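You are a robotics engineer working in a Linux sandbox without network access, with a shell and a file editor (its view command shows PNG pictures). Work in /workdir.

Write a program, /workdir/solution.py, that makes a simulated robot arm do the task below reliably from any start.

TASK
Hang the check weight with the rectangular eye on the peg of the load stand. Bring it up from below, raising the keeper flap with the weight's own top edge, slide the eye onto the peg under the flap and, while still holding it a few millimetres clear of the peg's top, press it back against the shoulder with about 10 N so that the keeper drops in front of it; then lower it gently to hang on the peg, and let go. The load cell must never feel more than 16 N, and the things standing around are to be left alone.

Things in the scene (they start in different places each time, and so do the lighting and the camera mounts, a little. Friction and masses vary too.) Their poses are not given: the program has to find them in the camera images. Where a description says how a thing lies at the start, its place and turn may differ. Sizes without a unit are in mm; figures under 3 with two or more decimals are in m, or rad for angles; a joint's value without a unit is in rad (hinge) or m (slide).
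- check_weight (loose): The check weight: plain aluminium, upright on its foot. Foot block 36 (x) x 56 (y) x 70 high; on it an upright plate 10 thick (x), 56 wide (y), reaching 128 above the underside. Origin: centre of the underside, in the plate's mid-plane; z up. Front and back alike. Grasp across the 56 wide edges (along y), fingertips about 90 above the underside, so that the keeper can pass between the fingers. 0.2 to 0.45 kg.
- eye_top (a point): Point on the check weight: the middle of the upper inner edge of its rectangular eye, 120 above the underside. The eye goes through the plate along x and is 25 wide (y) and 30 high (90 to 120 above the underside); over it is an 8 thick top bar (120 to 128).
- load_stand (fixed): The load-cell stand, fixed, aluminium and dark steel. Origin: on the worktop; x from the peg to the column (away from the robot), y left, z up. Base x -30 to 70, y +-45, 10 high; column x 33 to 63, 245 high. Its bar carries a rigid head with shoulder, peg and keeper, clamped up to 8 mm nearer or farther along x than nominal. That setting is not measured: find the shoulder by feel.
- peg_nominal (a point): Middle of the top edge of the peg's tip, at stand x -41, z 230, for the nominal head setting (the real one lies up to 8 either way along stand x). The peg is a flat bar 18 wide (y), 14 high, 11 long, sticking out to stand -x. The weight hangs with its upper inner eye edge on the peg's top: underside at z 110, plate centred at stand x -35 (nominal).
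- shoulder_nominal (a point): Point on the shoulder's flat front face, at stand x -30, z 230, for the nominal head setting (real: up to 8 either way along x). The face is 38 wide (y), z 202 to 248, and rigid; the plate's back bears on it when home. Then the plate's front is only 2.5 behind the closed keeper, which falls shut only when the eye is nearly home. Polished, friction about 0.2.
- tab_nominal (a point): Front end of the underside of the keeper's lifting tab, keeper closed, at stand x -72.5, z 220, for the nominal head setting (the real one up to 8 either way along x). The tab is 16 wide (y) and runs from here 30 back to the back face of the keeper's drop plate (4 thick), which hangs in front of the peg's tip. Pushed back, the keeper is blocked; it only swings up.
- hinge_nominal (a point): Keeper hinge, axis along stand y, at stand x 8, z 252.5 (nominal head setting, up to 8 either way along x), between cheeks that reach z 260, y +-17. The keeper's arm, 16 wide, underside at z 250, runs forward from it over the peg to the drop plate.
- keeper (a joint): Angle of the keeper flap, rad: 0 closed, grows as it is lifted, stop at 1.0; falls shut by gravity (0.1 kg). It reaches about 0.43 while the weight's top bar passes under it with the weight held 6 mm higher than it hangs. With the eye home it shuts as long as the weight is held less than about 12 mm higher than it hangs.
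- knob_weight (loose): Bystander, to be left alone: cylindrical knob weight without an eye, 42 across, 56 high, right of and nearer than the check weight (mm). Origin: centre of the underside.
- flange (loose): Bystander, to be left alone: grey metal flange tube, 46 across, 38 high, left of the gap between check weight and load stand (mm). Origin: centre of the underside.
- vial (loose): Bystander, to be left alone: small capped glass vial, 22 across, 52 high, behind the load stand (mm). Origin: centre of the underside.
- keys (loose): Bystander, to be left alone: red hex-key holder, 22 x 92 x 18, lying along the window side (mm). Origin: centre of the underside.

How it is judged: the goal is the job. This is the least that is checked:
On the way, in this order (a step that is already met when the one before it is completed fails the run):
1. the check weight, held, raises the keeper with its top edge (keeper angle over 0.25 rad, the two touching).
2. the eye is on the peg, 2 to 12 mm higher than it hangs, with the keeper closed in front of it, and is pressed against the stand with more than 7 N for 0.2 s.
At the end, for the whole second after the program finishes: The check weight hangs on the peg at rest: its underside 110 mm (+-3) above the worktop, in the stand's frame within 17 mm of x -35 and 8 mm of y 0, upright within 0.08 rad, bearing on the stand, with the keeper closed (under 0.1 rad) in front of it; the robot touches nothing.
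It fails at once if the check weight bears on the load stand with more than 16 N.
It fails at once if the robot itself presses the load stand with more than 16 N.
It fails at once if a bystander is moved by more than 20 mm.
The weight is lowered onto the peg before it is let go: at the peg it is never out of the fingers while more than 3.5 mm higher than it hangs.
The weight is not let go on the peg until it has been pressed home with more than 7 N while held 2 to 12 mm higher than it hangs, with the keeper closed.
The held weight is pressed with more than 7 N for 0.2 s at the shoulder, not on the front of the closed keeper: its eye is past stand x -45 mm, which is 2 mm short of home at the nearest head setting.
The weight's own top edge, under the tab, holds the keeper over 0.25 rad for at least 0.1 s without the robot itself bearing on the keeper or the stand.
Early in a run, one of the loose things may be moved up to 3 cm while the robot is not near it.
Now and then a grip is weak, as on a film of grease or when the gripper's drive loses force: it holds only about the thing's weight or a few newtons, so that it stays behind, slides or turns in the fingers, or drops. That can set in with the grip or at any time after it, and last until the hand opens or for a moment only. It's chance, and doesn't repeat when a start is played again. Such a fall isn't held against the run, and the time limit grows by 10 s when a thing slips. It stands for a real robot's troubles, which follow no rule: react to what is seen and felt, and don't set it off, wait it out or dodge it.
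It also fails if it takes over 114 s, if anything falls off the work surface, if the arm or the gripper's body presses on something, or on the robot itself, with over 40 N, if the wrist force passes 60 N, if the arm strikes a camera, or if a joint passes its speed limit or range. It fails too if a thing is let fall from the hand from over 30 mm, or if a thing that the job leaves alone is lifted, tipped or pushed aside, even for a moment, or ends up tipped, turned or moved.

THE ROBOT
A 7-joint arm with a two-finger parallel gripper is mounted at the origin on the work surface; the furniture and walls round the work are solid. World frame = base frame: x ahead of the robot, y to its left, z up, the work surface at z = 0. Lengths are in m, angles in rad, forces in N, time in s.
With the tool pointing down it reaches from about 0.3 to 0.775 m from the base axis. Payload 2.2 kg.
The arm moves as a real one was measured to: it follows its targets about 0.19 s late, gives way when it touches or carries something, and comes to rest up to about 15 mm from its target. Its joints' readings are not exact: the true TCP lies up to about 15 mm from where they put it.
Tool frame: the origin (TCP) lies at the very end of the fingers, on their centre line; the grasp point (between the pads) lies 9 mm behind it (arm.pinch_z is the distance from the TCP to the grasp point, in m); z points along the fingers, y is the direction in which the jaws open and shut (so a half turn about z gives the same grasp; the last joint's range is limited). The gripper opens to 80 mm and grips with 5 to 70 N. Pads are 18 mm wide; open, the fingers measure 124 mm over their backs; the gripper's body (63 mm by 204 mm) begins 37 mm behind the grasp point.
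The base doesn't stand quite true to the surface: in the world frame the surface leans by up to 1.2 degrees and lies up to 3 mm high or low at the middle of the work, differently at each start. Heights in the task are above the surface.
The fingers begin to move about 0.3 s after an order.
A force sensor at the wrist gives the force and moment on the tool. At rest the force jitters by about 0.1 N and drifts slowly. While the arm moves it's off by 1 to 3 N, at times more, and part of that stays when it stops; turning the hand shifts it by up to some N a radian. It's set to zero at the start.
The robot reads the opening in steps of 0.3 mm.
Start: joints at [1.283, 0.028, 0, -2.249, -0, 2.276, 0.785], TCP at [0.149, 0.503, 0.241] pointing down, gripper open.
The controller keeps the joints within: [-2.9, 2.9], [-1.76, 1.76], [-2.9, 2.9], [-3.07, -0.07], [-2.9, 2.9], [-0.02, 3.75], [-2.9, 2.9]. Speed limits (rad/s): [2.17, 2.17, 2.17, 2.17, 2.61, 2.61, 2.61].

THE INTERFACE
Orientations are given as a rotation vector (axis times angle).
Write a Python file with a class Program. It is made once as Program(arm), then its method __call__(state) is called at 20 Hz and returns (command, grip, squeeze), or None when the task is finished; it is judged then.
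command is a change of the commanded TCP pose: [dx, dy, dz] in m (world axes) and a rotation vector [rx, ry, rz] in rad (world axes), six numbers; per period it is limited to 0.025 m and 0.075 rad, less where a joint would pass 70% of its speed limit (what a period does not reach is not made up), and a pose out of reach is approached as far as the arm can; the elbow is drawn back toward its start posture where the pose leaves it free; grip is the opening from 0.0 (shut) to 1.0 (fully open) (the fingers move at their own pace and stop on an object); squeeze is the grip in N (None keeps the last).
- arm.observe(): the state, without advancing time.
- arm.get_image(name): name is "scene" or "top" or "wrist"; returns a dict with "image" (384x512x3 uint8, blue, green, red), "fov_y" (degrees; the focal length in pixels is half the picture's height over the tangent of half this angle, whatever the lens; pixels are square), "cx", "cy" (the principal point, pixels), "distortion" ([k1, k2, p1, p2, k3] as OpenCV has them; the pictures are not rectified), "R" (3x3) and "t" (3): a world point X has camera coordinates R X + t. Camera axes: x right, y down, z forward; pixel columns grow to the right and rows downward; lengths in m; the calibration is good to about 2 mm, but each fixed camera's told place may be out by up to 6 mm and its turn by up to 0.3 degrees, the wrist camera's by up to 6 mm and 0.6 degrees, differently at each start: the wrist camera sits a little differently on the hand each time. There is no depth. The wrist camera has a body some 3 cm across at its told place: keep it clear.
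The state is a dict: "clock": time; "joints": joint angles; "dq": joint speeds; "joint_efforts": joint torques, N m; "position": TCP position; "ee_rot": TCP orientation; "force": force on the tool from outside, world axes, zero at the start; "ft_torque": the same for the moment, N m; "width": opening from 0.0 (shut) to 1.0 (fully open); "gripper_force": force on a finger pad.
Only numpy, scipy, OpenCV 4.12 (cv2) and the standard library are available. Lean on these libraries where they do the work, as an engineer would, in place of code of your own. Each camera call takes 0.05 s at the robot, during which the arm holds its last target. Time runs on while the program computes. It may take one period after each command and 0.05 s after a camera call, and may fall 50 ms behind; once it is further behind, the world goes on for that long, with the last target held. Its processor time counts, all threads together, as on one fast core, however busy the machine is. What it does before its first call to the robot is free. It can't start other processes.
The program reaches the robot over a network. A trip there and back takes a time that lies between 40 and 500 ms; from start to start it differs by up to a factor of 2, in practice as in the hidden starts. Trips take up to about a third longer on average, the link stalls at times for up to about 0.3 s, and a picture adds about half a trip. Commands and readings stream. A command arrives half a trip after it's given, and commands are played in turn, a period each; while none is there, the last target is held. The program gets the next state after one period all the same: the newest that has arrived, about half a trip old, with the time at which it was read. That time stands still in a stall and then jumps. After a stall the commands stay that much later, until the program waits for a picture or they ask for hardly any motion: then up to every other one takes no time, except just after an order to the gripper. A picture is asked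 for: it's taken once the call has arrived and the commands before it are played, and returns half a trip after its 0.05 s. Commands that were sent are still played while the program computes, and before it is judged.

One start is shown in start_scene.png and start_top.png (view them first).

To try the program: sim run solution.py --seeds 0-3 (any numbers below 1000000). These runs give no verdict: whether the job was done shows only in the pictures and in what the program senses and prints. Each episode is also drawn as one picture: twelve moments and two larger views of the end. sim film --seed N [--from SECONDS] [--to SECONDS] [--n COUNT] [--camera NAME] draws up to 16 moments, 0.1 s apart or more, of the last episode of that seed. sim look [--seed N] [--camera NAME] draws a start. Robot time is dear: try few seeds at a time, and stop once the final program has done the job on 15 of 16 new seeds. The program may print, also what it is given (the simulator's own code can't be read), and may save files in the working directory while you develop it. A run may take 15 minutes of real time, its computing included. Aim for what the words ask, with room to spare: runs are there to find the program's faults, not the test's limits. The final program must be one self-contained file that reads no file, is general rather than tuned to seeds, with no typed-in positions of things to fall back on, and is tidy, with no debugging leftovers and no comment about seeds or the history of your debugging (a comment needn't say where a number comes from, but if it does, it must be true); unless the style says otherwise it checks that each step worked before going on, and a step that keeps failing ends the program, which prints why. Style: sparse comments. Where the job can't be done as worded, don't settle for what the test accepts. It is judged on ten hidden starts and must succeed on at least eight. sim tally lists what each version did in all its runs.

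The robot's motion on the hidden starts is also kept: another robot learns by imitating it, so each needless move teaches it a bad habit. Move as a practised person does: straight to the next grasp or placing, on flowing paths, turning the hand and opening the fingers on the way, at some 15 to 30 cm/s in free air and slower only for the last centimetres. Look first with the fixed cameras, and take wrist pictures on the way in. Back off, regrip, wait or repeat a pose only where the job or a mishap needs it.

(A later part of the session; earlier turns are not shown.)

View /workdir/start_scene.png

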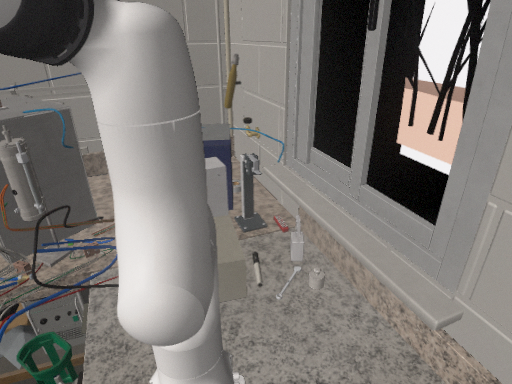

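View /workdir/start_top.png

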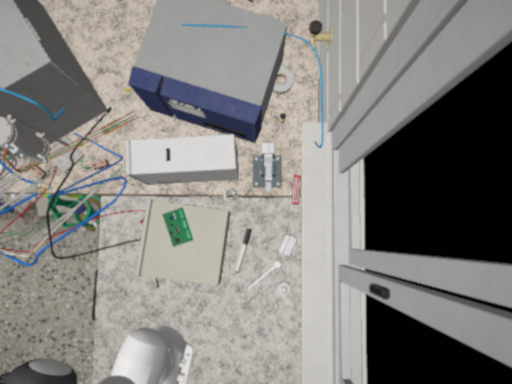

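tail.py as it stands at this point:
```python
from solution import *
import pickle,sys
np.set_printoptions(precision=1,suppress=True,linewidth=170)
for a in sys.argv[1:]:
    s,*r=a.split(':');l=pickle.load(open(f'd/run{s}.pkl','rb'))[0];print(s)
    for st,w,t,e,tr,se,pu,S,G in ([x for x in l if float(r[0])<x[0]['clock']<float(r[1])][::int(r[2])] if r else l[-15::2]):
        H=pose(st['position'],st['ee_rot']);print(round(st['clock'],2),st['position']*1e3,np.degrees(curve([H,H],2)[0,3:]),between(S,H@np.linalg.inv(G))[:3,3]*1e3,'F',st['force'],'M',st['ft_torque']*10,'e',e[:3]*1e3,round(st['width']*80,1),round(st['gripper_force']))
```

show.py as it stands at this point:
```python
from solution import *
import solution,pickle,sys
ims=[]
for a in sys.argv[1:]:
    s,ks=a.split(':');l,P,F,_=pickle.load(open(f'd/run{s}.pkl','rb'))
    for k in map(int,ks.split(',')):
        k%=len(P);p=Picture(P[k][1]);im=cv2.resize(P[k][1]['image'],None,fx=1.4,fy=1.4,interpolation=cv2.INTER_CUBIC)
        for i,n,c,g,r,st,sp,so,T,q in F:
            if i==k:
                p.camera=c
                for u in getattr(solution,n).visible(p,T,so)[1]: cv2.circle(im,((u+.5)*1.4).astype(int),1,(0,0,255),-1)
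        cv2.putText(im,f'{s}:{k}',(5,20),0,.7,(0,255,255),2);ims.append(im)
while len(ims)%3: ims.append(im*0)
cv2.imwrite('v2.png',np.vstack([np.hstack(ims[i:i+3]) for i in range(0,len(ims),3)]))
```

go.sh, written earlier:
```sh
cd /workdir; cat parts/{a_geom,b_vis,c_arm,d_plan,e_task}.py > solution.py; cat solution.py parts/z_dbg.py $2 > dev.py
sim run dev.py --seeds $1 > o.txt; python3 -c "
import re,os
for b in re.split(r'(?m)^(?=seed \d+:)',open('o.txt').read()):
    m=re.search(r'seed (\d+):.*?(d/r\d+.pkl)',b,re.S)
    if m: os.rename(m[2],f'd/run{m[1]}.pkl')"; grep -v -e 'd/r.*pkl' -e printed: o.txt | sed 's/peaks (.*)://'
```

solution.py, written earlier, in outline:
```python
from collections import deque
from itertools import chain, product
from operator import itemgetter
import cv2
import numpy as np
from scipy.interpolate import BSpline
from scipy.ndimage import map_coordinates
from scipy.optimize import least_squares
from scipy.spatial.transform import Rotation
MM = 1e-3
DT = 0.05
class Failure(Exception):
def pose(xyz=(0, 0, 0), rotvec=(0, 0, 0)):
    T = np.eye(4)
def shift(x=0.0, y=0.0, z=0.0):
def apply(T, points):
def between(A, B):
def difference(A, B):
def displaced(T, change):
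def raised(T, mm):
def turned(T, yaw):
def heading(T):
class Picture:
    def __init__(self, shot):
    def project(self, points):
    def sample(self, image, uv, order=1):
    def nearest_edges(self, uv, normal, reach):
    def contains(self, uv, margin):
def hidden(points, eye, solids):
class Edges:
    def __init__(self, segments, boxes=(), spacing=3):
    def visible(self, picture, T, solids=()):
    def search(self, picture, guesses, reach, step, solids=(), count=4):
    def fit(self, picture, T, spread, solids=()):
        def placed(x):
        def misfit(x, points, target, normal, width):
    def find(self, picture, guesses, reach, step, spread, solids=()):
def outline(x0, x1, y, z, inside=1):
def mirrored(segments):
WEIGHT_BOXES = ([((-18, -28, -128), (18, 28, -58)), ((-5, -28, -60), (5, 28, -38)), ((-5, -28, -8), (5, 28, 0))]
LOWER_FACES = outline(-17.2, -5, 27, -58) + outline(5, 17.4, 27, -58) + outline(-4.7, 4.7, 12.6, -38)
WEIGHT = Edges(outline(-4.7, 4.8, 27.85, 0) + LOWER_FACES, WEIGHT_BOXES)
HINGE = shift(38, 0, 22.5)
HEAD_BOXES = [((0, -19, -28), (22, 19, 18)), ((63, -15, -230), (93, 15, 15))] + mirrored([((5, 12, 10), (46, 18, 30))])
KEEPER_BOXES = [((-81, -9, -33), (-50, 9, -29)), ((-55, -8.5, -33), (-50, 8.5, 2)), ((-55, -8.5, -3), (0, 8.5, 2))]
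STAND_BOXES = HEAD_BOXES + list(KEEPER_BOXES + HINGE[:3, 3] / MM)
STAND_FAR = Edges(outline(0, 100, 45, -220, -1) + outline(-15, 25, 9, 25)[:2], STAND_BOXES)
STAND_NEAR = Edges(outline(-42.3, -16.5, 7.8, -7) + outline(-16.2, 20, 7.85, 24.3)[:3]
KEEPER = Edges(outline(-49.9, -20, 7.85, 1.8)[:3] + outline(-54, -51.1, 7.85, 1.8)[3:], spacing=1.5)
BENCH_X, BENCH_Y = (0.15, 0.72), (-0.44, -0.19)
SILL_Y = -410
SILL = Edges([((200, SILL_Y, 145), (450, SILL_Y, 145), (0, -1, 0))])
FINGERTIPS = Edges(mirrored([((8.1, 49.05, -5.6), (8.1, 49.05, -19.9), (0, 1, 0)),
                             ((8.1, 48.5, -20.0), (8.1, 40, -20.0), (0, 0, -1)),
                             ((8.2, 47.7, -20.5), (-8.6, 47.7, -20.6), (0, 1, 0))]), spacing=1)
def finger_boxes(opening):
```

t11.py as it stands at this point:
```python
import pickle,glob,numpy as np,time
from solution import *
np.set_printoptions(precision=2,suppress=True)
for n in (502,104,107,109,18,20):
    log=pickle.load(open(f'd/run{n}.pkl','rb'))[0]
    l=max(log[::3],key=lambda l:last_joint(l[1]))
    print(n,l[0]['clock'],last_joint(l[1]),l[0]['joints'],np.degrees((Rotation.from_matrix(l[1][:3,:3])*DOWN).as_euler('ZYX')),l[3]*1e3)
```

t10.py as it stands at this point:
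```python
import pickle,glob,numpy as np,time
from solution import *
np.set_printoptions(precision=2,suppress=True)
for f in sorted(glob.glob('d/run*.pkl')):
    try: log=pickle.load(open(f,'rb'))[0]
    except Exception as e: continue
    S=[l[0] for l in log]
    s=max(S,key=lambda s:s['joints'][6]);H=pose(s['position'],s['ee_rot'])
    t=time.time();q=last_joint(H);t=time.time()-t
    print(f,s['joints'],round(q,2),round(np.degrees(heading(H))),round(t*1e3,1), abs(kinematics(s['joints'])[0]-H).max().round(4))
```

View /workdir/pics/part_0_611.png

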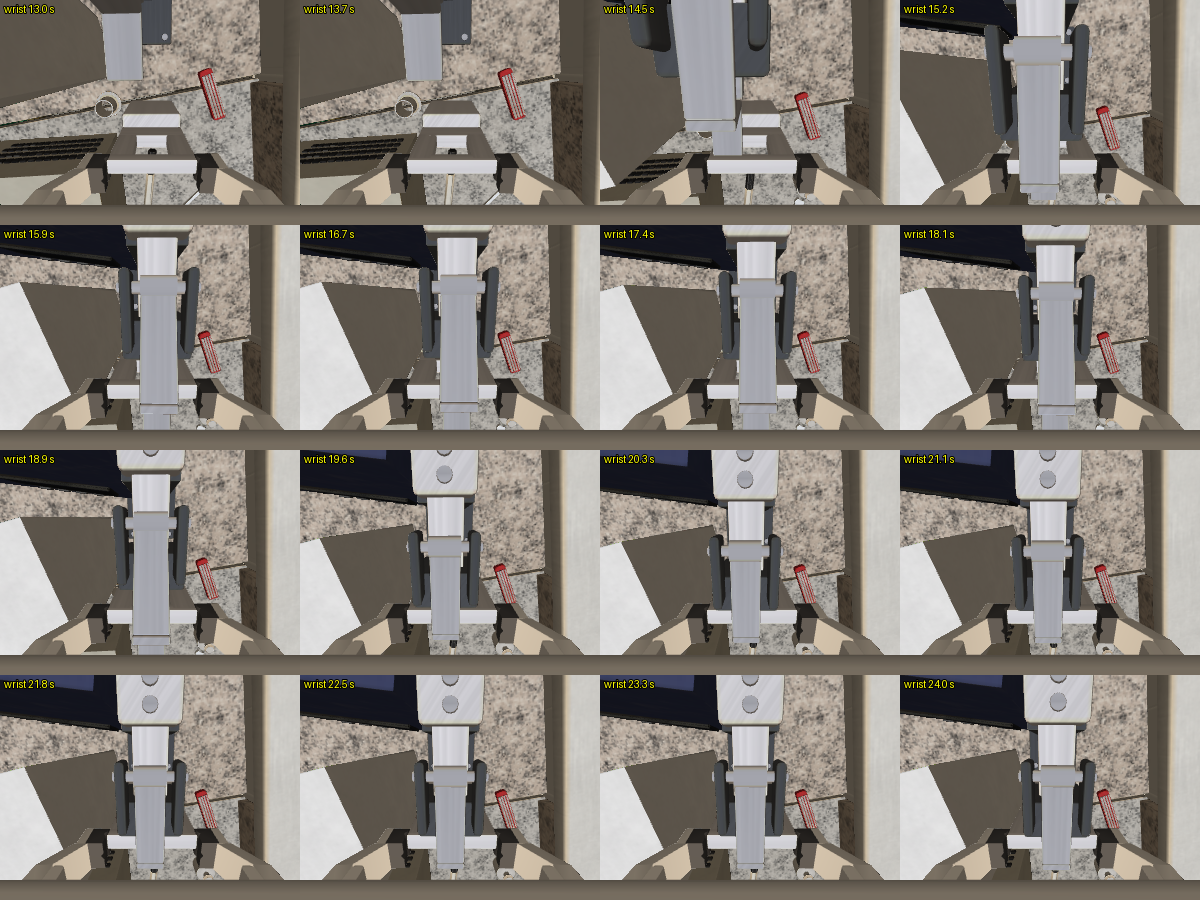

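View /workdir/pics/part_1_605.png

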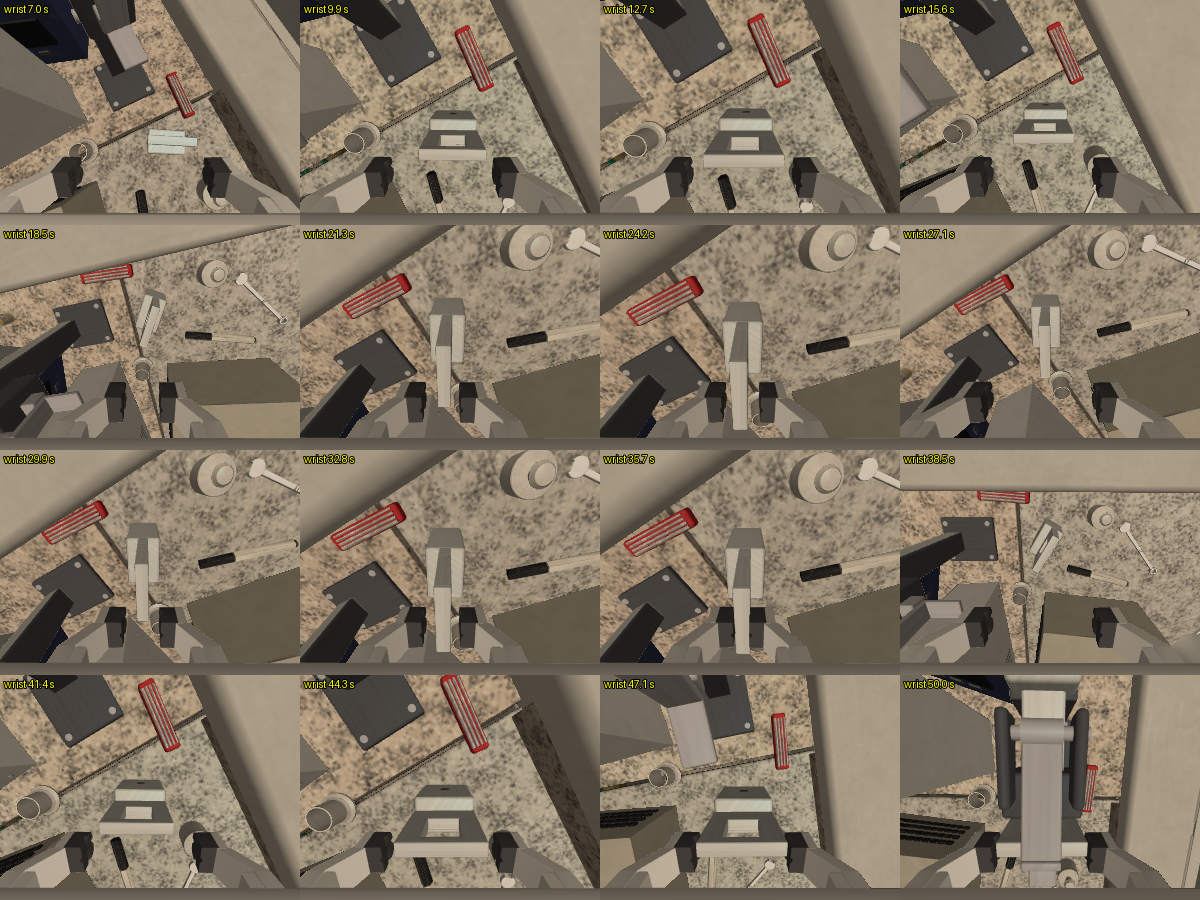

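```bash
cd /workdir && cp solution.py d/solution_f6c7.py; cat > parts/one.py <<'E'

def _r(s):
    raise Failure('dev stop'); yield
Program.recover=_r
E
bash go.sh 605,611,602 parts/one.py; python3 tail.py 605:7:15:4 | cut -c1-200; python3 show.py 611:4,5,6 602:4,5,6;  python3 -c "
import pickle,numpy as np,glob
from solution import *
np.set_printoptions(precision=1,suppress=True)
for n in (611,602):
  l,P,F,m=pickle.load(open(f'd/run{n}.pkl','rb'))
  for f in F[3:]: print(f[0],f[1],f[4],difference(between(l[-1][7],f[-2]),np.eye(4))*[1e3,1e3,1e3,57,57,57],round(f[-1],2))
"
```

View /workdir/v2.png

```text
seed 605: ran (14.72 s, 0.31 s of it while the program computed)
   {'wrist_N': 1.05, 'joint_speed': 0.7}
    Attempt 1: the hand does not get down to the weight.
    Stopped: dev stop.
seed 611: ran (24.95 s, 0.92 s of it while the program computed)
   {'wrist_N': 10.34, 'joint_speed': 0.38}
    lean 4 dgrasp [-0.8 -0.1  0.3] load 3.1
    keeper 0.34 [-23.7   2.6  12.6] [ 0.1  0.1 -0.6]
      fit 6 KEEPER [ 598.9 -291.1  258.4   -0.5   20.6   -9.7] 0.62
    keeper 0.35 [-4.8 -2.5 15. ] [-9.  -0.2  0.6]
    Attempt 1: the keeper did not fall shut.
    Stopped: dev stop.
seed 602: ran (30.27 s, 0.84 s of it while the program computed)
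   {'wrist_N': 9.97, 'joint_speed': 0.4}
    lean 9 dgrasp [-0.5 -0.1 -0.8] load 3.0
    keeper 0.37 [-23.7   3.   13.3] [ 0.  -0.2 -0.9]
    keeper 0.06 [-4.9 -1.  15.4] [-9.6 -0.9  0.9]
    released [-6.4  0.9  7.7] [0.2 0.8 4. ]
    keeper 0.01 [-64.6   1.   35. ] [-0.  -0.3  3.4]
    The weight hangs on the peg behind the closed keeper.
seed 602 drawn, picture: /workdir/pics/film_125_602.png
seed 605 drawn, picture: /workdir/pics/film_125_605.png
seed 611 drawn, picture: /workdir/pics/film_125_611.png
3 run
605
7.01 [ 424.2 -303.3  204.1] [-25.  -30.8  -1. ] [-101.3   27.8  -17.6] F [ 0.   0.1 -0.2] M [3.7 6.8 0.1] e [  2.1 -12.8 -30.5] 80.0 0
7.2 [ 424.1 -303.5  204.1] [-25.  -30.8  -1. ] [-101.4   27.6  -17.6] F [ 0.2  0.4 -0.2] M [4.  6.6 0.4] e [  2.2 -12.7 -30.4] 80.0 0
7.4 [ 422.1 -308.7  202.3] [-24.6 -30.8  -1.8] [-103.3   22.5  -19.3] F [-0.   0.1 -0.2] M [3.6 6.6 0.1] e [  4.2  -7.6 -28.7] 80.0 0
7.62 [ 423.8 -314.3  197. ] [-24.9 -28.1  -1.4] [-101.2   16.6  -24.4] F [-0.4  0.1 -0.9] M [3.9 6.4 0.3] e [  2.6  -5.7 -23.4] 66.9 0
7.82 [ 424.3 -323.3  194.6] [-25.7 -21.5  -1.7] [-99.6   7.3 -26.3] F [0.8 0.2 0. ] M [2.7 4.3 0. ] e [  2.4  -5.1 -21. ] 66.1 0
8.02 [ 420.9 -329.4  188.7] [-26.8 -15.8  -2.4] [-101.9    0.8  -31.8] F [ 0.8  0.1 -0.4] M [2.8 3.2 0.1] e [  6.   -6.3 -20.3] 66.1 0
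8.2 [ 420.2 -330.7  177.5] [-27.1 -13.5  -1.5] [-102.4   -0.8  -43. ] F [-0.1 -0.2  0.1] M [1.9 3.2 0.1] e [  6.8  -8.  -18.2] 66.1 0
8.38 [ 422.  -331.6  162.8] [-27.5 -12.8  -0.4] [-100.6   -2.   -57.6] F [ 0.5  0.1 -0.5] M [1.9 2.8 0.1] e [  5.1  -8.3 -15. ] 66.1 0
8.62 [ 423.9 -331.3  154. ] [-28.2 -12.5   0.8] [-98.8  -1.9 -66.4] F [ 0.1 -0.2 -0.4] M [1.5 3.  0.1] e [  3.2  -8.8 -12.8] 65.9 0
8.8 [ 425.3 -332.   154.6] [-28.4 -12.3   1. ] [-97.4  -2.7 -65.8] F [ 0.3 -0.3  0.3] M [1.4 3.  0.1] e [  1.8  -8.1 -13.6] 65.9 0
9.62 [ 428.8 -338.6  155.5] [-29.   -9.9   1.1] [-93.4  -9.5 -64.8] F [ 0.3 -0.  -0.2] M [1.  2.3 0.1] e [ -1.8  -1.5 -14.5] 65.9 0
9.82 [ 429.3 -339.   155.1] [-29.1  -9.9   1.3] [-92.9 -10.  -65.2] F [ 0.3 -0.  -0.5] M [1.  2.4 0.1] e [ -2.3  -1.  -14.1] 65.9 0
10.03 [ 429.5 -338.9  155. ] [-29.1  -9.9   1.4] [-92.7  -9.8 -65.3] F [-0.  -0.1 -0.3] M [1.1 2.4 0.1] e [ -2.4  -1.2 -14.1] 65.9 0
10.18 [ 429.3 -339.   155.2] [-29.1  -9.9   1.2] [-92.9  -9.9 -65.1] F [ 0.2 -0.   0.1] M [1.1 2.2 0.2] e [ -2.2  -1.1 -14.2] 65.9 0
10.43 [ 427.6 -340.3  152. ] [-29.  -10.    0.6] [-94.6 -11.2 -68.3] F [ 0.1 -0.1 -0.3] M [1.1 2.2 0.1] e [ -2.4  -0.5 -15.8] 65.9 0
10.61 [ 426.1 -340.4  147.1] [-29.   -9.9   0.4] [-96.1 -11.3 -73.1] F [ 0.2  0.3 -0.2] M [ 1.2  2.2 -0. ] e [ -2.4  -1.  -16.8] 65.9 0
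10.79 [ 424.4 -340.6  142.2] [-28.9  -9.8   0.3] [-97.8 -11.4 -78.1] F [0.  0.1 0.1] M [1.2 2.3 0.1] e [ -1.3  -1.1 -16.8] 65.9 0
11.02 [ 422.9 -340.1  136.6] [-28.9  -9.7   0.2] [-99.3 -11.  -83.7] F [-0.1 -0.3  0.3] M [1.2 2.4 0.1] e [ -0.1  -1.7 -16.2] 65.9 0
11.21 [ 422.7 -339.4  134.2] [-28.8  -9.7   0.1] [-99.5 -10.3 -86. ] F [ 0.2  0.  -0.2] M [1.4 2.2 0.2] e [  0.   -2.4 -16. ] 65.9 0
11.43 [ 421.6 -340.8  133.1] [-28.8  -9.6  -0.2] [-100.5  -11.6  -87.1] F [ 0.1  0.1 -0.3] M [1.2 2.2 0. ] e [  1.1  -1.1 -14.9] 65.9 0
11.62 [ 421.3 -341.3  133. ] [-28.8  -9.6  -0.3] [-100.8  -12.1  -87.2] F [ 0.2  0.4 -0.2] M [1.3 2.1 0. ] e [  1.4  -0.6 -14.8] 66.1 0
11.83 [ 421.3 -341.8  133.1] [-28.8  -9.6  -0.4] [-100.8  -12.6  -87.1] F [-0.   0.2 -0.1] M [1.3 2.1 0.1] e [  1.4  -0.1 -14.9] 66.1 0
12.03 [ 421.4 -342.2  133.1] [-28.8  -9.6  -0.4] [-100.7  -13.   -87.1] F [ 0.2  0.2 -0.1] M [ 1.4  2.2 -0. ] e [  1.3   0.3 -14.9] 66.1 0
12.22 [ 421.7 -342.4  133.1] [-28.9  -9.6  -0.4] [-100.4  -13.2  -87.2] F [ 0.2  0.3 -0.1] M [ 1.4  2.2 -0. ] e [  1.    0.5 -14.8] 66.1 0
12.42 [ 422.  -342.4  133.1] [-28.9  -9.6  -0.3] [-100.1  -13.2  -87.2] F [0.2 0.4 0. ] M [1.3 2.1 0. ] e [  0.7   0.6 -14.8] 66.1 0
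12.63 [ 422.4 -342.4  133.1] [-28.9  -9.7  -0.3] [-99.8 -13.2 -87.2] F [0.2 0.1 0. ] M [1.3 2.1 0. ] e [  0.4   0.5 -14.8] 66.1 0
12.82 [ 422.6 -342.3  133.1] [-28.9  -9.7  -0.2] [-99.6 -13.1 -87.2] F [ 0.3  0.  -0. ] M [1.3 2.2 0. ] e [  0.1   0.4 -14.8] 66.1 0
13.03 [ 422.8 -342.2  133.1] [-28.9  -9.7  -0.2] [-99.4 -13.  -87.2] F [ 0.2  0.2 -0.4] M [ 1.2  2.1 -0.1] e [ -0.    0.4 -14.8] 66.1 0
2 WEIGHT 45 [-149.2  -69.6 -105.5    0.2   -0.1   35.4] 0.99
3 WEIGHT 9 [-148.8  -68.8 -105.2    0.1    0.1   35.4] 0.92
4 STAND_NEAR 21 [-0.   1.8 -0.  -0.  -0.   0. ] 0.99
4 WEIGHT 0 [-96.4  -9.5 -24.    0.1   0.   -0.6] 0.93
5 KEEPER 4 [37.8 -1.3 24.1 -0.  19.3  0. ] 0.74
5 WEIGHT 0 [-23.8   1.2  11.8  -0.1   0.4   0.1] 0.96
6 KEEPER 4 [40.6  0.2 24.   0.  20.2  0.3] 0.62
6 WEIGHT 0 [-5.  -2.6 14.7 -0.1  2.1 -0. ] 0.97
2 WEIGHT 45 [-149.2  -67.2 -107.3    0.4   -0.3   62.1] 1.0
3 WEIGHT 9 [-148.3  -66.5 -106.4    0.1   -0.5   62.1] 0.96
4 STAND_NEAR 21 [ 0.   2.8  0.  -0.   0.   0. ] 0.93
4 WEIGHT 0 [-90.3 -11.3 -24.    0.2   0.   -0.3] 0.94
5 KEEPER 4 [37.9  0.1 23.9 -0.  20.9 -0.2] 0.74
5 WEIGHT 0 [-22.8   2.9  12.9  -0.    2.4   0.1] 1.0
6 KEEPER 4 [39.2 -0.4 21.9 -0.   3.5 -0.5] 0.79
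6 WEIGHT 0 [-5.1 -1.  15.3 -0.4  1.1  0.2] 1.0
7 KEEPER 4 [37.3  0.1 22.4  0.   0.4  0.1] 0.81
7 WEIGHT 5 [-6.7  0.9  7.4 -0.2 -0.8  0.1] 0.89
```

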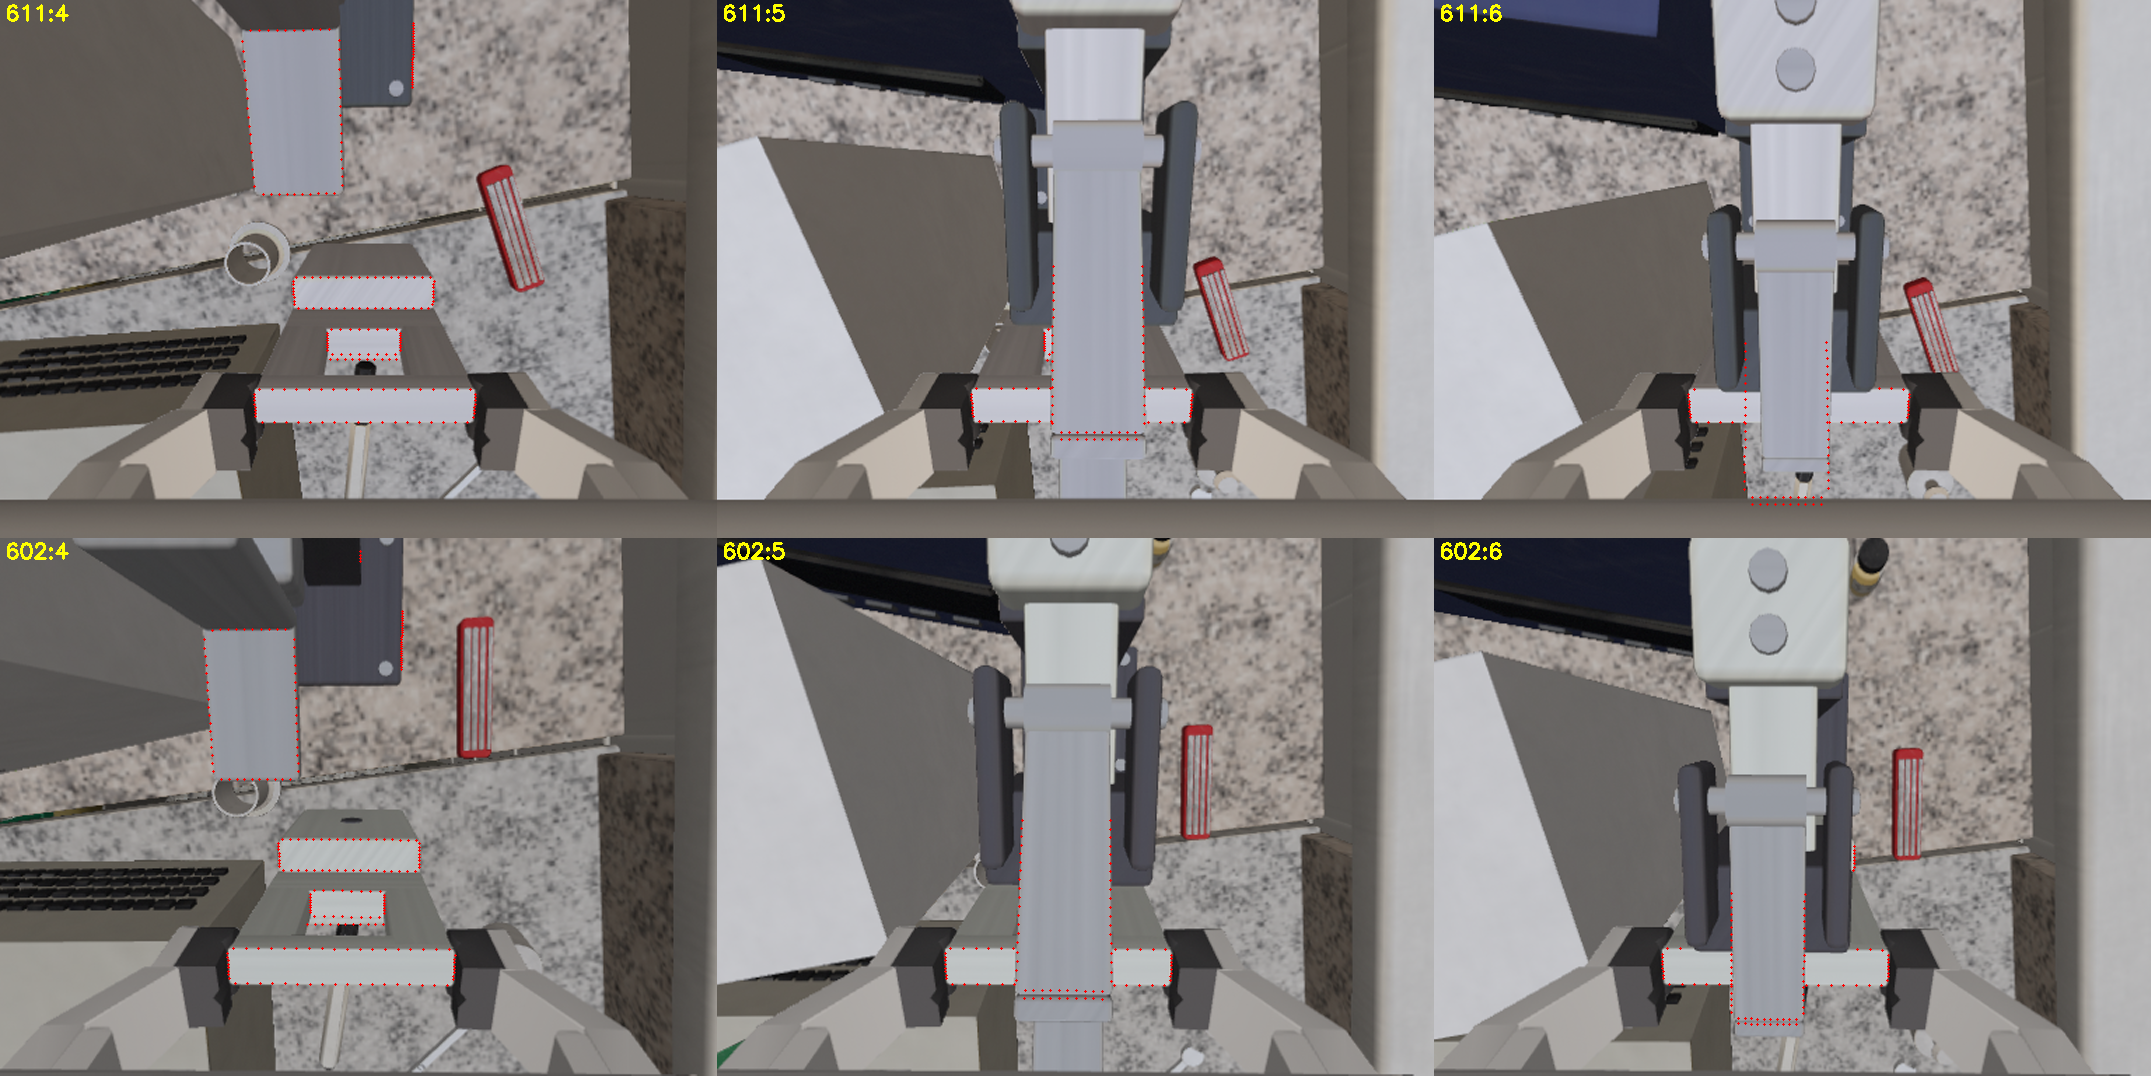

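```bash
cd /workdir && cat > t13.py <<'E'
import pickle,numpy as np
from solution import *
np.set_printoptions(precision=2,suppress=True,linewidth=200)
l=pickle.load(open('d/run605.pkl','rb'))[0]
for a,b in list(zip(l,l[1:]))[:125:3]:
    s=a[0];print('%.2f'%s['clock'],s['joints'],s['dq'],(a[1][:3,3]*1e3).round(),(a[3][:3]*1e3).round(),(difference(b[2],a[2])*1e3).round(),((a[2]-a[1])[:3,3]*1e3).round())
E
python3 t13.py
cat > t14.py <<'E'
import pickle,glob,numpy as np
import solution as S
from solution import *
D=[]
for n in sorted(glob.glob('d/run*.pkl')):
    l,P,F,m=pickle.load(open(n,'rb'))
    for f in F:
        if f[1]=='KEEPER':
            p=Picture(P[f[0]][1]);p.camera=f[2];D.append((n[5:-4],f[0],p,f[3],f[-2],f[-1]))
V={'old':KEEPER,
'long':Edges(outline(-49.9,-8,7.85,1.8)[:3]+outline(-54,-51.1,7.85,1.8)[3:],spacing=1.5),
'dark':Edges(outline(-37,-12,7.85,1.8)[:2]+outline(-49.9,-8,7.85,1.8)[2:3]+outline(-54,-51.1,7.85,1.8)[3:],spacing=1.2)}
if __name__=='__main__':
  for n,k,p,g,T,q in D:
    o=f'{n}:{k}'.ljust(8)
    for v,E in V.items():
        T,q=E.find(p,g,4,1,(1.5,3,1,.3,4,.5));o+='  | %5.2f %.2f'%(np.arcsin(between(g[0],T)[0,2]),q)
    print(o)
E
python3 t14.py
```

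```text
0.00 [ 1.28  0.03 -0.   -2.25 -0.    2.28  0.79] [ 0. -0.  0. -0. -0.  0.  0.] [151. 502. 242.] [0. 0. 0.] [ 1. -3.  0.  8. -3. -8.] [-1. -3.  0.]
1.30 [ 1.28  0.03 -0.   -2.25 -0.    2.28  0.79] [ 0.  0.  0.  0. -0.  0.  0.] [155. 496. 244.] [ 1. -2.  0.] [ 3. -5.  1.  3. -3. -8.] [-0. -5.  1.]
1.43 [ 1.28  0.03 -0.   -2.25 -0.    2.28  0.79] [ 0.  0. -0. -0.  0. -0. -0.] [164. 483. 247.] [ 1. -2.  0.] [  5.  -7.   2.   4.  -3. -14.] [ 1. -9.  2.]
1.59 [ 1.28  0.03 -0.   -2.25 -0.    2.28  0.79] [ 0. -0. -0. -0. -0. -0.  0.] [179. 461. 251.] [ 1. -2.  0.] [  6. -10.   2.   7.  -2. -20.] [  1. -11.   2.]
1.74 [ 1.28  0.02 -0.01 -2.25  0.    2.28  0.79] [-0.02 -0.05 -0.04 -0.08  0.    0.05  0.  ] [198. 432. 257.] [-1.  0.  1.] [  7. -10.   2.   7.  -3. -23.] [  0. -12.   2.]
1.90 [ 1.28  0.01 -0.01 -2.27  0.    2.29  0.79] [-0.07 -0.17 -0.07 -0.2  -0.    0.07  0.  ] [219. 401. 263.] [-1. -2.  3.] [  6. -10.   2.   7.  -3. -23.] [ -0. -12.   2.]
2.03 [ 1.26 -0.02 -0.03 -2.31 -0.    2.3   0.79] [-0.13 -0.3  -0.12 -0.31 -0.03  0.09  0.02] [239. 370. 269.] [-4.  1.  3.] [  6. -10.   2.   7.  -4. -23.] [ -1. -11.   2.]
2.20 [ 1.24 -0.08 -0.05 -2.37 -0.01  2.31  0.79] [-0.18 -0.41 -0.15 -0.39 -0.05  0.1   0.05] [258. 339. 275.] [-6.  2.  2.] [  6. -11.   2.   4.  -3. -23.] [ -1. -10.   2.]
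2.33 [ 1.21 -0.14 -0.07 -2.42 -0.02  2.33  0.8 ] [-0.25 -0.48 -0.18 -0.44 -0.08  0.1   0.05] [277. 308. 280.] [-2. -5.  3.] [  6. -11.   2.   1.  -2. -20.] [ -3. -11.   3.]
2.49 [ 1.16 -0.22 -0.1  -2.49 -0.03  2.34  0.81] [-0.32 -0.51 -0.18 -0.43 -0.11  0.07  0.04] [295. 276. 285.] [-6. -1.  1.] [  6. -10.   1.   5.  -5. -19.] [ -4. -13.   3.]
2.62 [ 1.12 -0.28 -0.12 -2.54 -0.05  2.35  0.81] [-0.35 -0.49 -0.16 -0.39 -0.13  0.05  0.04] [312. 244. 290.] [-3. -5.  2.] [  6. -10.   1.   4.  -6. -24.] [ -4. -12.   2.]
2.77 [ 1.06 -0.36 -0.14 -2.6  -0.07  2.35  0.82] [-0.38 -0.46 -0.15 -0.33 -0.14  0.    0.03] [329. 212. 294.] [-2. -4.  1.] [  6. -10.   1.   6.  -8. -24.] [ -4. -11.   2.]
2.95 [ 0.99 -0.43 -0.17 -2.65 -0.09  2.35  0.82] [-0.43 -0.41 -0.15 -0.27 -0.16 -0.    0.  ] [345. 179. 298.] [-5.  4. -0.] [  6. -10.   1.   7. -10. -24.] [-3. -9.  1.]
3.09 [ 0.93 -0.49 -0.19 -2.69 -0.12  2.35  0.82] [-0.44 -0.36 -0.16 -0.21 -0.17  0.   -0.  ] [360. 146. 302.] [-3.  2. -0.] [  5. -11.   1.   3.  -6. -24.] [-1. -7. -0.]
3.25 [ 0.86 -0.54 -0.22 -2.72 -0.14  2.35  0.82] [-0.48 -0.3  -0.14 -0.16 -0.15 -0.   -0.  ] [374. 113. 305.] [-3.  5. -0.] [  4. -11.   1.   3.  -7. -24.] [-1. -6. -0.]
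3.39 [ 0.79 -0.58 -0.23 -2.74 -0.16  2.35  0.82] [-0.5  -0.24 -0.13 -0.12 -0.13  0.   -0.04] [387.  80. 307.] [-1.  3. -0.] [  4. -11.   0.   2.  -6. -25.] [-1. -6. -1.]
3.55 [ 0.71 -0.61 -0.26 -2.76 -0.18  2.37  0.81] [-0.46 -0.16 -0.14 -0.11 -0.1   0.17 -0.07] [398.  46. 308.] [-2.  4. -1.] [  4. -11.  -0.  -0.  -5. -25.] [ 1. -6. -3.]
3.70 [ 0.64 -0.63 -0.28 -2.77 -0.2   2.4   0.8 ] [-0.47 -0.09 -0.14 -0.07 -0.11  0.16 -0.05] [407.  12. 309.] [-1. -0.  0.] [  3. -12.   1.   0.  -7. -25.] [ 4. -6. -3.]
3.85 [ 0.57 -0.64 -0.3  -2.78 -0.21  2.42  0.79] [-0.49 -0.04 -0.15 -0.02 -0.1   0.15 -0.07] [414. -23. 308.] [-1. -1.  1.] [  2. -12.  -0.  -0.  -7. -26.] [ 6. -8. -2.]
3.99 [ 0.5  -0.64 -0.32 -2.78 -0.23  2.44  0.78] [-0.48 -0.   -0.14 -0.   -0.09  0.17 -0.06] [418. -58. 306.] [-1. -3.  1.] [ -0. -11.  -2.   1.  -8. -25.] [ 6. -8. -1.]
4.14 [ 0.43 -0.64 -0.34 -2.78 -0.24  2.47  0.77] [-0.48  0.02 -0.14  0.   -0.08  0.2  -0.05] [418. -92. 302.] [-0. -3.  0.] [ -2. -11.  -3.   1.  -8. -25.] [ 3. -7. -4.]
4.28 [ 0.36 -0.63 -0.36 -2.78 -0.25  2.5   0.77] [-0.48  0.09 -0.12 -0.   -0.05  0.26 -0.05] [ 416. -127.  297.] [ 1. -5.  0.] [ -0. -11.  -2.   2.  -7. -26.] [ 1. -6. -6.]
4.42 [ 0.3  -0.62 -0.37 -2.78 -0.25  2.54  0.76] [-0.48  0.14 -0.11  0.03 -0.02  0.27 -0.06] [ 415. -162.  290.] [-1.  2.  1.] [  1. -12.  -3.  -2.  -7. -26.] [ 3. -7. -5.]
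4.61 [ 0.21 -0.59 -0.39 -2.77 -0.25  2.59  0.75] [-0.47  0.16 -0.1  -0.   -0.01  0.33 -0.05] [ 414. -196.  280.] [-1.  1.  0.] [ -0. -12.  -4.  -3.  -7. -24.] [  6. -10.  -4.]
4.76 [ 0.14 -0.56 -0.41 -2.77 -0.26  2.65  0.74] [-0.46  0.18 -0.12 -0.01  0.    0.36 -0.05] [ 414. -230.  267.] [-2.  1. -0.] [ -0. -11.  -5.  -4.  -7. -22.] [  6. -11.  -4.]
4.88 [ 0.08 -0.54 -0.43 -2.77 -0.26  2.69  0.73] [-0.4   0.21 -0.16 -0.02  0.    0.4  -0.04] [ 415. -260.  250.] [-2.  5.  1.] [  1.  -8.  -6.  -2.  -5. -15.] [  5. -11.  -4.]
5.05 [ 0.02 -0.49 -0.46 -2.78 -0.26  2.77  0.73] [-0.33  0.31 -0.2   0.    0.    0.49 -0.04] [ 417. -284.  231.] [-2. -1. -0.] [  1.  -5.  -7.  -2.  -4. -10.] [ 7. -9. -4.]
5.21 [-0.03 -0.43 -0.49 -2.77 -0.24  2.85  0.72] [-0.25  0.44 -0.22  0.09  0.17  0.54 -0.12] [ 419. -300.  212.] [-0.  1. -1.] [ 0. -2. -3. -1. -1. -3.] [ 7. -6. -2.]
5.35 [-0.05 -0.36 -0.53 -2.75 -0.21  2.93  0.69] [-0.04  0.54 -0.33  0.12  0.39  0.59 -0.27] [ 422. -310.  195.] [ 0. -1. -4.] [ 0. -0. -1. -0. -0. -1.] [ 5.  0. 10.]
5.51 [-0.03 -0.27 -0.6  -2.73 -0.11  3.02  0.62] [ 0.46  0.6  -0.65  0.14  0.93  0.56 -0.68] [ 425. -314.  182.] [ 3.  2. -3.] [ 0. -0. -0. -0. -0. -0.] [ 3.  4. 20.]
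5.65 [ 0.1  -0.19 -0.73 -2.71  0.05  3.09  0.5 ] [ 1.24  0.51 -1.16  0.18  1.24  0.35 -0.94] [ 426. -316.  175.] [ 5.  0. -2.] [ 0. -0. -0. -0. -0. -0.] [ 1.  5. 26.]
5.80 [ 0.31 -0.13 -0.91 -2.68  0.23  3.12  0.36] [ 1.51  0.31 -1.29  0.18  1.14  0.17 -0.87] [ 426. -316.  174.] [ 3. -1.  0.] [-0. -0. -1.  0. -0. -0.] [ 1.  5. 26.]
5.95 [ 0.52 -0.09 -1.1  -2.66  0.38  3.14  0.25] [ 1.23  0.17 -1.06  0.14  0.75  0.07 -0.58] [ 426. -316.  174.] [  1. -10. -11.] [ 0. -1. -5.  3. -4. -3.] [ 1.  4. 23.]
6.88 [ 0.97 -0.06 -1.53 -2.63  0.48  3.17  0.17] [ 0.01 -0.   -0.01 -0.   -0.   -0.    0.  ] [ 426. -318.  174.] [  2. -13. -30.] [-0. -5. -3.  2. 26. -4.] [ 5. -4. -6.]
7.01 [ 0.97 -0.06 -1.53 -2.63  0.48  3.17  0.17] [ 0.  0. -0. -0.  0.  0.  0.] [ 426. -322.  174.] [  2. -13. -30.] [-0. -4. -1. 14. 30.  1.] [  5. -11. -10.]
7.16 [ 0.97 -0.06 -1.53 -2.63  0.48  3.17  0.17] [-0.  0. -0.  0.  0.  0. -0.] [ 427. -328.  174.] [  2. -13. -30.] [-0. -4. -3. 14. 35. -7.] [  5. -17. -14.]
7.32 [ 1.02 -0.06 -1.58 -2.63  0.47  3.17  0.17] [ 0.71  0.   -0.8  -0.   -0.21  0.07  0.1 ] [ 427. -334.  171.] [  3. -11. -30.] [-1. -1. -3. 12. 18. -3.] [  3. -19. -20.]
7.46 [ 1.16 -0.06 -1.73 -2.63  0.42  3.18  0.21] [ 1.11 -0.   -1.24  0.04 -0.51 -0.    0.42] [ 427. -338.  163.] [  4.  -6. -28.] [ 1. -1. -2.  7.  7.  1.] [ -0. -16. -20.]
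7.62 [ 1.34 -0.06 -1.96 -2.61  0.27  3.12  0.33] [ 1.05  0.   -1.35  0.26 -1.3  -0.66  1.07] [ 427. -340.  154.] [  3.  -6. -23.] [-0. -2. -6. -1.  9.  1.] [  3. -15. -19.]
7.77 [ 1.48 -0.07 -2.13 -2.55  0.06  2.99  0.51] [ 0.76 -0.05 -1.03  0.45 -1.55 -0.99  1.35] [ 427. -340.  145.] [  2.  -3. -21.] [ 0.  0. -1.  1. -0. -2.] [  5. -16. -26.]
7.92 [ 1.54 -0.09 -2.22 -2.49 -0.13  2.86  0.68] [ 0.03 -0.19 -0.13  0.32 -0.8  -0.67  0.69] [ 427. -340.  141.] [  4.  -5. -20.] [-0.  0.  0.  1.  1. -0.] [  5. -14. -24.]
8.07 [ 1.53 -0.12 -2.22 -2.46 -0.22  2.78  0.75] [-0.15 -0.3   0.11  0.18 -0.35 -0.31  0.28] [ 427. -340.  141.] [  6.  -7. -20.] [ 0. -0.  0.  2.  1. -0.] [  5. -14. -23.]
0:5       |  0.40 0.72  |  0.39 0.68  |  0.38 0.71
0:6       | -0.09 0.90  | -0.09 0.89  |  0.00 0.97
0:7       | -0.09 0.95  | -0.08 0.88  | -0.03 0.92
1:5       |  0.35 0.81  |  0.34 0.81  |  0.37 0.80
1:6       | -0.06 0.98  | -0.07 0.96  | -0.04 0.94
1:7       | -0.08 0.95  | -0.06 0.95  | -0.03 0.94
10:5      |  0.30 0.97  |  0.30 0.97  |  0.33 1.00
10:6      | -0.05 0.95  | -0.07 0.96  |  0.03 0.91
10:7      | -0.08 0.98  | -0.08 0.97  | -0.03 0.97
100:5     |  0.38 0.76  |  0.35 0.72  |  0.37 0.71
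100:6     | -0.03 0.86  | -0.04 0.84  | -0.01 0.98
100:7     | -0.06 0.88  | -0.07 0.74  | -0.03 0.86
101:5     |  0.33 0.78  |  0.32 0.84  |  0.37 0.80
101:6     | -0.05 0.90  | -0.06 0.92  | -0.03 0.95
101:7     | -0.04 0.88  | -0.05 0.74  | -0.02 0.88
102:5     |  0.37 0.76  |  0.36 0.69  |  0.39 0.68
102:6     | -0.04 0.88  | -0.04 0.88  | -0.02 0.97
102:7     | -0.09 1.00  | -0.07 0.97  | -0.05 0.94
103:5     |  0.37 0.76  |  0.36 0.77  |  0.38 0.80
103:6     |  0.01 0.81  | -0.02 0.86  |  0.00 0.97
103:7     | -0.03 0.76  | -0.05 0.65  | -0.04 0.86
104:6     |  0.32 1.00  |  0.32 0.97  |  0.35 1.00
104:7     | -0.08 0.95  | -0.10 0.93  |  0.05 0.94
104:8     | -0.09 1.00  | -0.11 0.85  | -0.02 0.88
105:5     |  0.38 0.72  |  0.38 0.68  |  0.40 0.71
105:6     |  0.03 0.69  | -0.03 0.82  | -0.01 0.98
105:7     | -0.01 0.84  |  0.02 0.76  |  0.04 0.89
106:6     |  0.31 0.93  |  0.31 0.95  |  0.34 1.00
106:7     | -0.04 0.90  | -0.06 0.92  |  0.03 0.91
106:8     | -0.08 0.91  | -0.07 0.85  | -0.00 0.88
107:5     |  0.35 0.76  |  0.35 0.76  |  0.37 0.77
107:6     | -0.03 0.90  | -0.07 0.93  |  0.04 0.95
107:7     | -0.03 0.90  | -0.04 0.73  | -0.02 0.85
108:6     |  0.33 0.95  |  0.33 0.92  |  0.33 1.00
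108:7     |  0.00 0.91  | -0.06 0.93  |  0.05 0.94
108:8     | -0.06 0.90  | -0.07 0.84  | -0.03 0.94
109:9     |  0.36 0.83  |  0.37 0.76  |  0.41 0.77
109:10    | -0.02 0.81  | -0.04 0.84  |  0.01 0.94
109:11    |  0.02 0.83  |  0.01 0.82  | -0.02 0.94
11:5      |  0.38 0.79  |  0.35 0.78  |  0.34 0.79
11:6      | -0.05 0.91  | -0.05 0.89  | -0.03 0.98
11:7      | -0.05 0.91  | -0.05 0.85  | -0.03 0.94
12:5      |  0.37 0.72  |  0.33 0.77  |  0.33 0.74
12:6      | -0.05 0.93  | -0.07 0.84  | -0.04 0.94
12:7      |  0.01 0.83  | -0.04 0.80  | -0.02 0.85
13:6      |  0.32 0.79  |  0.33 0.85  |  0.37 0.80
13:7      | -0.01 0.91  | -0.05 0.92  |  0.02 0.91
13:8      | -0.06 0.91  | -0.08 0.80  |  0.03 0.92
14:6      |  0.33 0.93  |  0.33 0.92  |  0.34 1.00
14:7      | -0.07 1.00  | -0.08 0.99  | -0.02 0.95
14:8      | -0.12 1.00  | -0.13 0.86  | -0.04 0.88
15:5      |  0.39 0.81  |  0.40 0.81  |  0.37 0.76
15:6      | -0.06 0.98  | -0.05 0.96  | -0.07 0.98
15:7      | -0.05 0.90  | -0.08 0.86  | -0.08 0.97
16:5      |  0.37 0.83  |  0.39 0.77  |  0.40 0.76
16:6      | -0.01 0.98  | -0.07 1.00  |  0.02 0.94
16:7      | -0.07 0.98  | -0.07 0.97  |  0.00 0.97
17:8      |  0.34 0.81  |  0.35 0.78  |  0.39 0.77
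17:9      | -0.07 0.97  | -0.11 0.99  |  0.03 0.94
17:10     | -0.07 0.98  | -0.07 0.88  | -0.03 0.92
19:5      |  0.39 0.66  |  0.37 0.66  |  0.42 0.76
19:6      | -0.08 0.91  | -0.08 0.91  | -0.02 0.97
19:7      | -0.08 0.88  | -0.09 0.74  | -0.04 0.88
20:6      |  0.43 0.76  |  0.40 0.77  |  0.43 0.77
20:7      | -0.02 0.91  | -0.02 0.88  | -0.02 0.98
20:8      | -0.04 0.91  | -0.03 0.85  | -0.02 0.94
21:6      | -0.00 0.97  | -0.02 0.78  |  0.05 0.91
22:5      |  0.38 0.76  |  0.35 0.70  |  0.36 0.71
22:6      | -0.02 0.91  | -0.02 0.84  | -0.02 0.91
22:7      | -0.05 0.95  | -0.05 0.86  | -0.03 0.98
22:8      |  0.00 0.83  | -0.01 0.70  |  0.00 0.86
23:5      |  0.38 0.78  |  0.37 0.74  |  0.33 0.74
23:9      |  0.38 0.78  |  0.37 0.73  |  0.35 0.73
23:10     | -0.02 0.91  | -0.05 0.89  |  0.01 0.98
23:11     | -0.05 0.90  | -0.03 0.82  | -0.03 0.94
24:6      |  0.38 0.76  |  0.38 0.74  |  0.39 0.76
24:7      | -0.04 0.84  | -0.04 0.86  | -0.02 0.97
24:8      | -0.02 0.86  | -0.02 0.76  |  0.08 0.92
3:5       |  0.38 0.72  |  0.38 0.77  |  0.36 0.80
3:6       | -0.09 1.00  | -0.10 0.95  | -0.03 0.98
3:7       | -0.11 1.00  | -0.10 0.92  | -0.05 0.94
4:6       |  0.37 0.95  |  0.37 0.77  |  0.36 0.76
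4:7       | -0.01 0.79  | -0.02 0.82  |  0.04 0.95
4:8       |  0.01 0.72  | -0.05 0.65  | -0.05 0.91
5:5       |  0.38 0.76  |  0.33 0.73  |  0.38 0.76
5:6       | -0.05 0.90  | -0.08 0.82  | -0.03 0.91
5:7       | -0.05 0.98  | -0.05 0.78  | -0.01 0.85
502:6     |  0.39 0.72  |  0.38 0.69  |  0.39 0.73
502:7     | -0.06 0.98  | -0.06 0.92  | -0.03 0.94
502:8     |  0.00 0.91  | -0.01 0.77  |  0.01 0.91
511:7     |  0.34 0.95  |  0.30 0.96  |  0.31 1.00
511:8     | -0.05 0.93  | -0.06 0.91  |  0.06 0.94
511:9     | -0.10 0.88  | -0.09 0.85  | -0.04 0.88
6:6       |  0.35 0.78  |  0.34 0.77  |  0.37 0.77
6:7       | -0.06 0.90  | -0.07 0.92  |  0.03 0.94
6:8       | -0.06 0.88  | -0.09 0.86  |  0.02 0.92
602:5     |  0.37 0.74  |  0.38 0.73  |  0.38 0.79
602:6     |  0.06 0.79  |  0.04 0.78  |  0.01 0.92
602:7     |  0.01 0.81  |  0.00 0.80  |  0.00 0.94
611:5     |  0.34 0.74  |  0.35 0.74  |  0.35 0.79
611:6     |  0.35 0.62  | -0.02 0.84  |  0.01 0.91
7:5       |  0.42 0.71  |  0.33 0.61  |  0.41 0.65
7:6       | -0.07 0.76  | -0.07 0.78  | -0.07 0.95
7:7       | -0.07 0.83  | -0.08 0.73  | -0.09 0.86
8:6       |  0.39 0.97  |  0.39 0.89  |  0.38 0.92
8:7       | -0.04 0.88  | -0.05 0.91  |  0.04 0.94
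8:8       | -0.11 1.00  | -0.12 0.95  | -0.02 0.95
9:5       |  0.37 0.74  |  0.35 0.69  |  0.35 0.70
9:6       | -0.04 0.83  | -0.05 0.78  | -0.03 0.98
9:7       | -0.03 0.79  | -0.04 0.68  | -0.02 0.86
```

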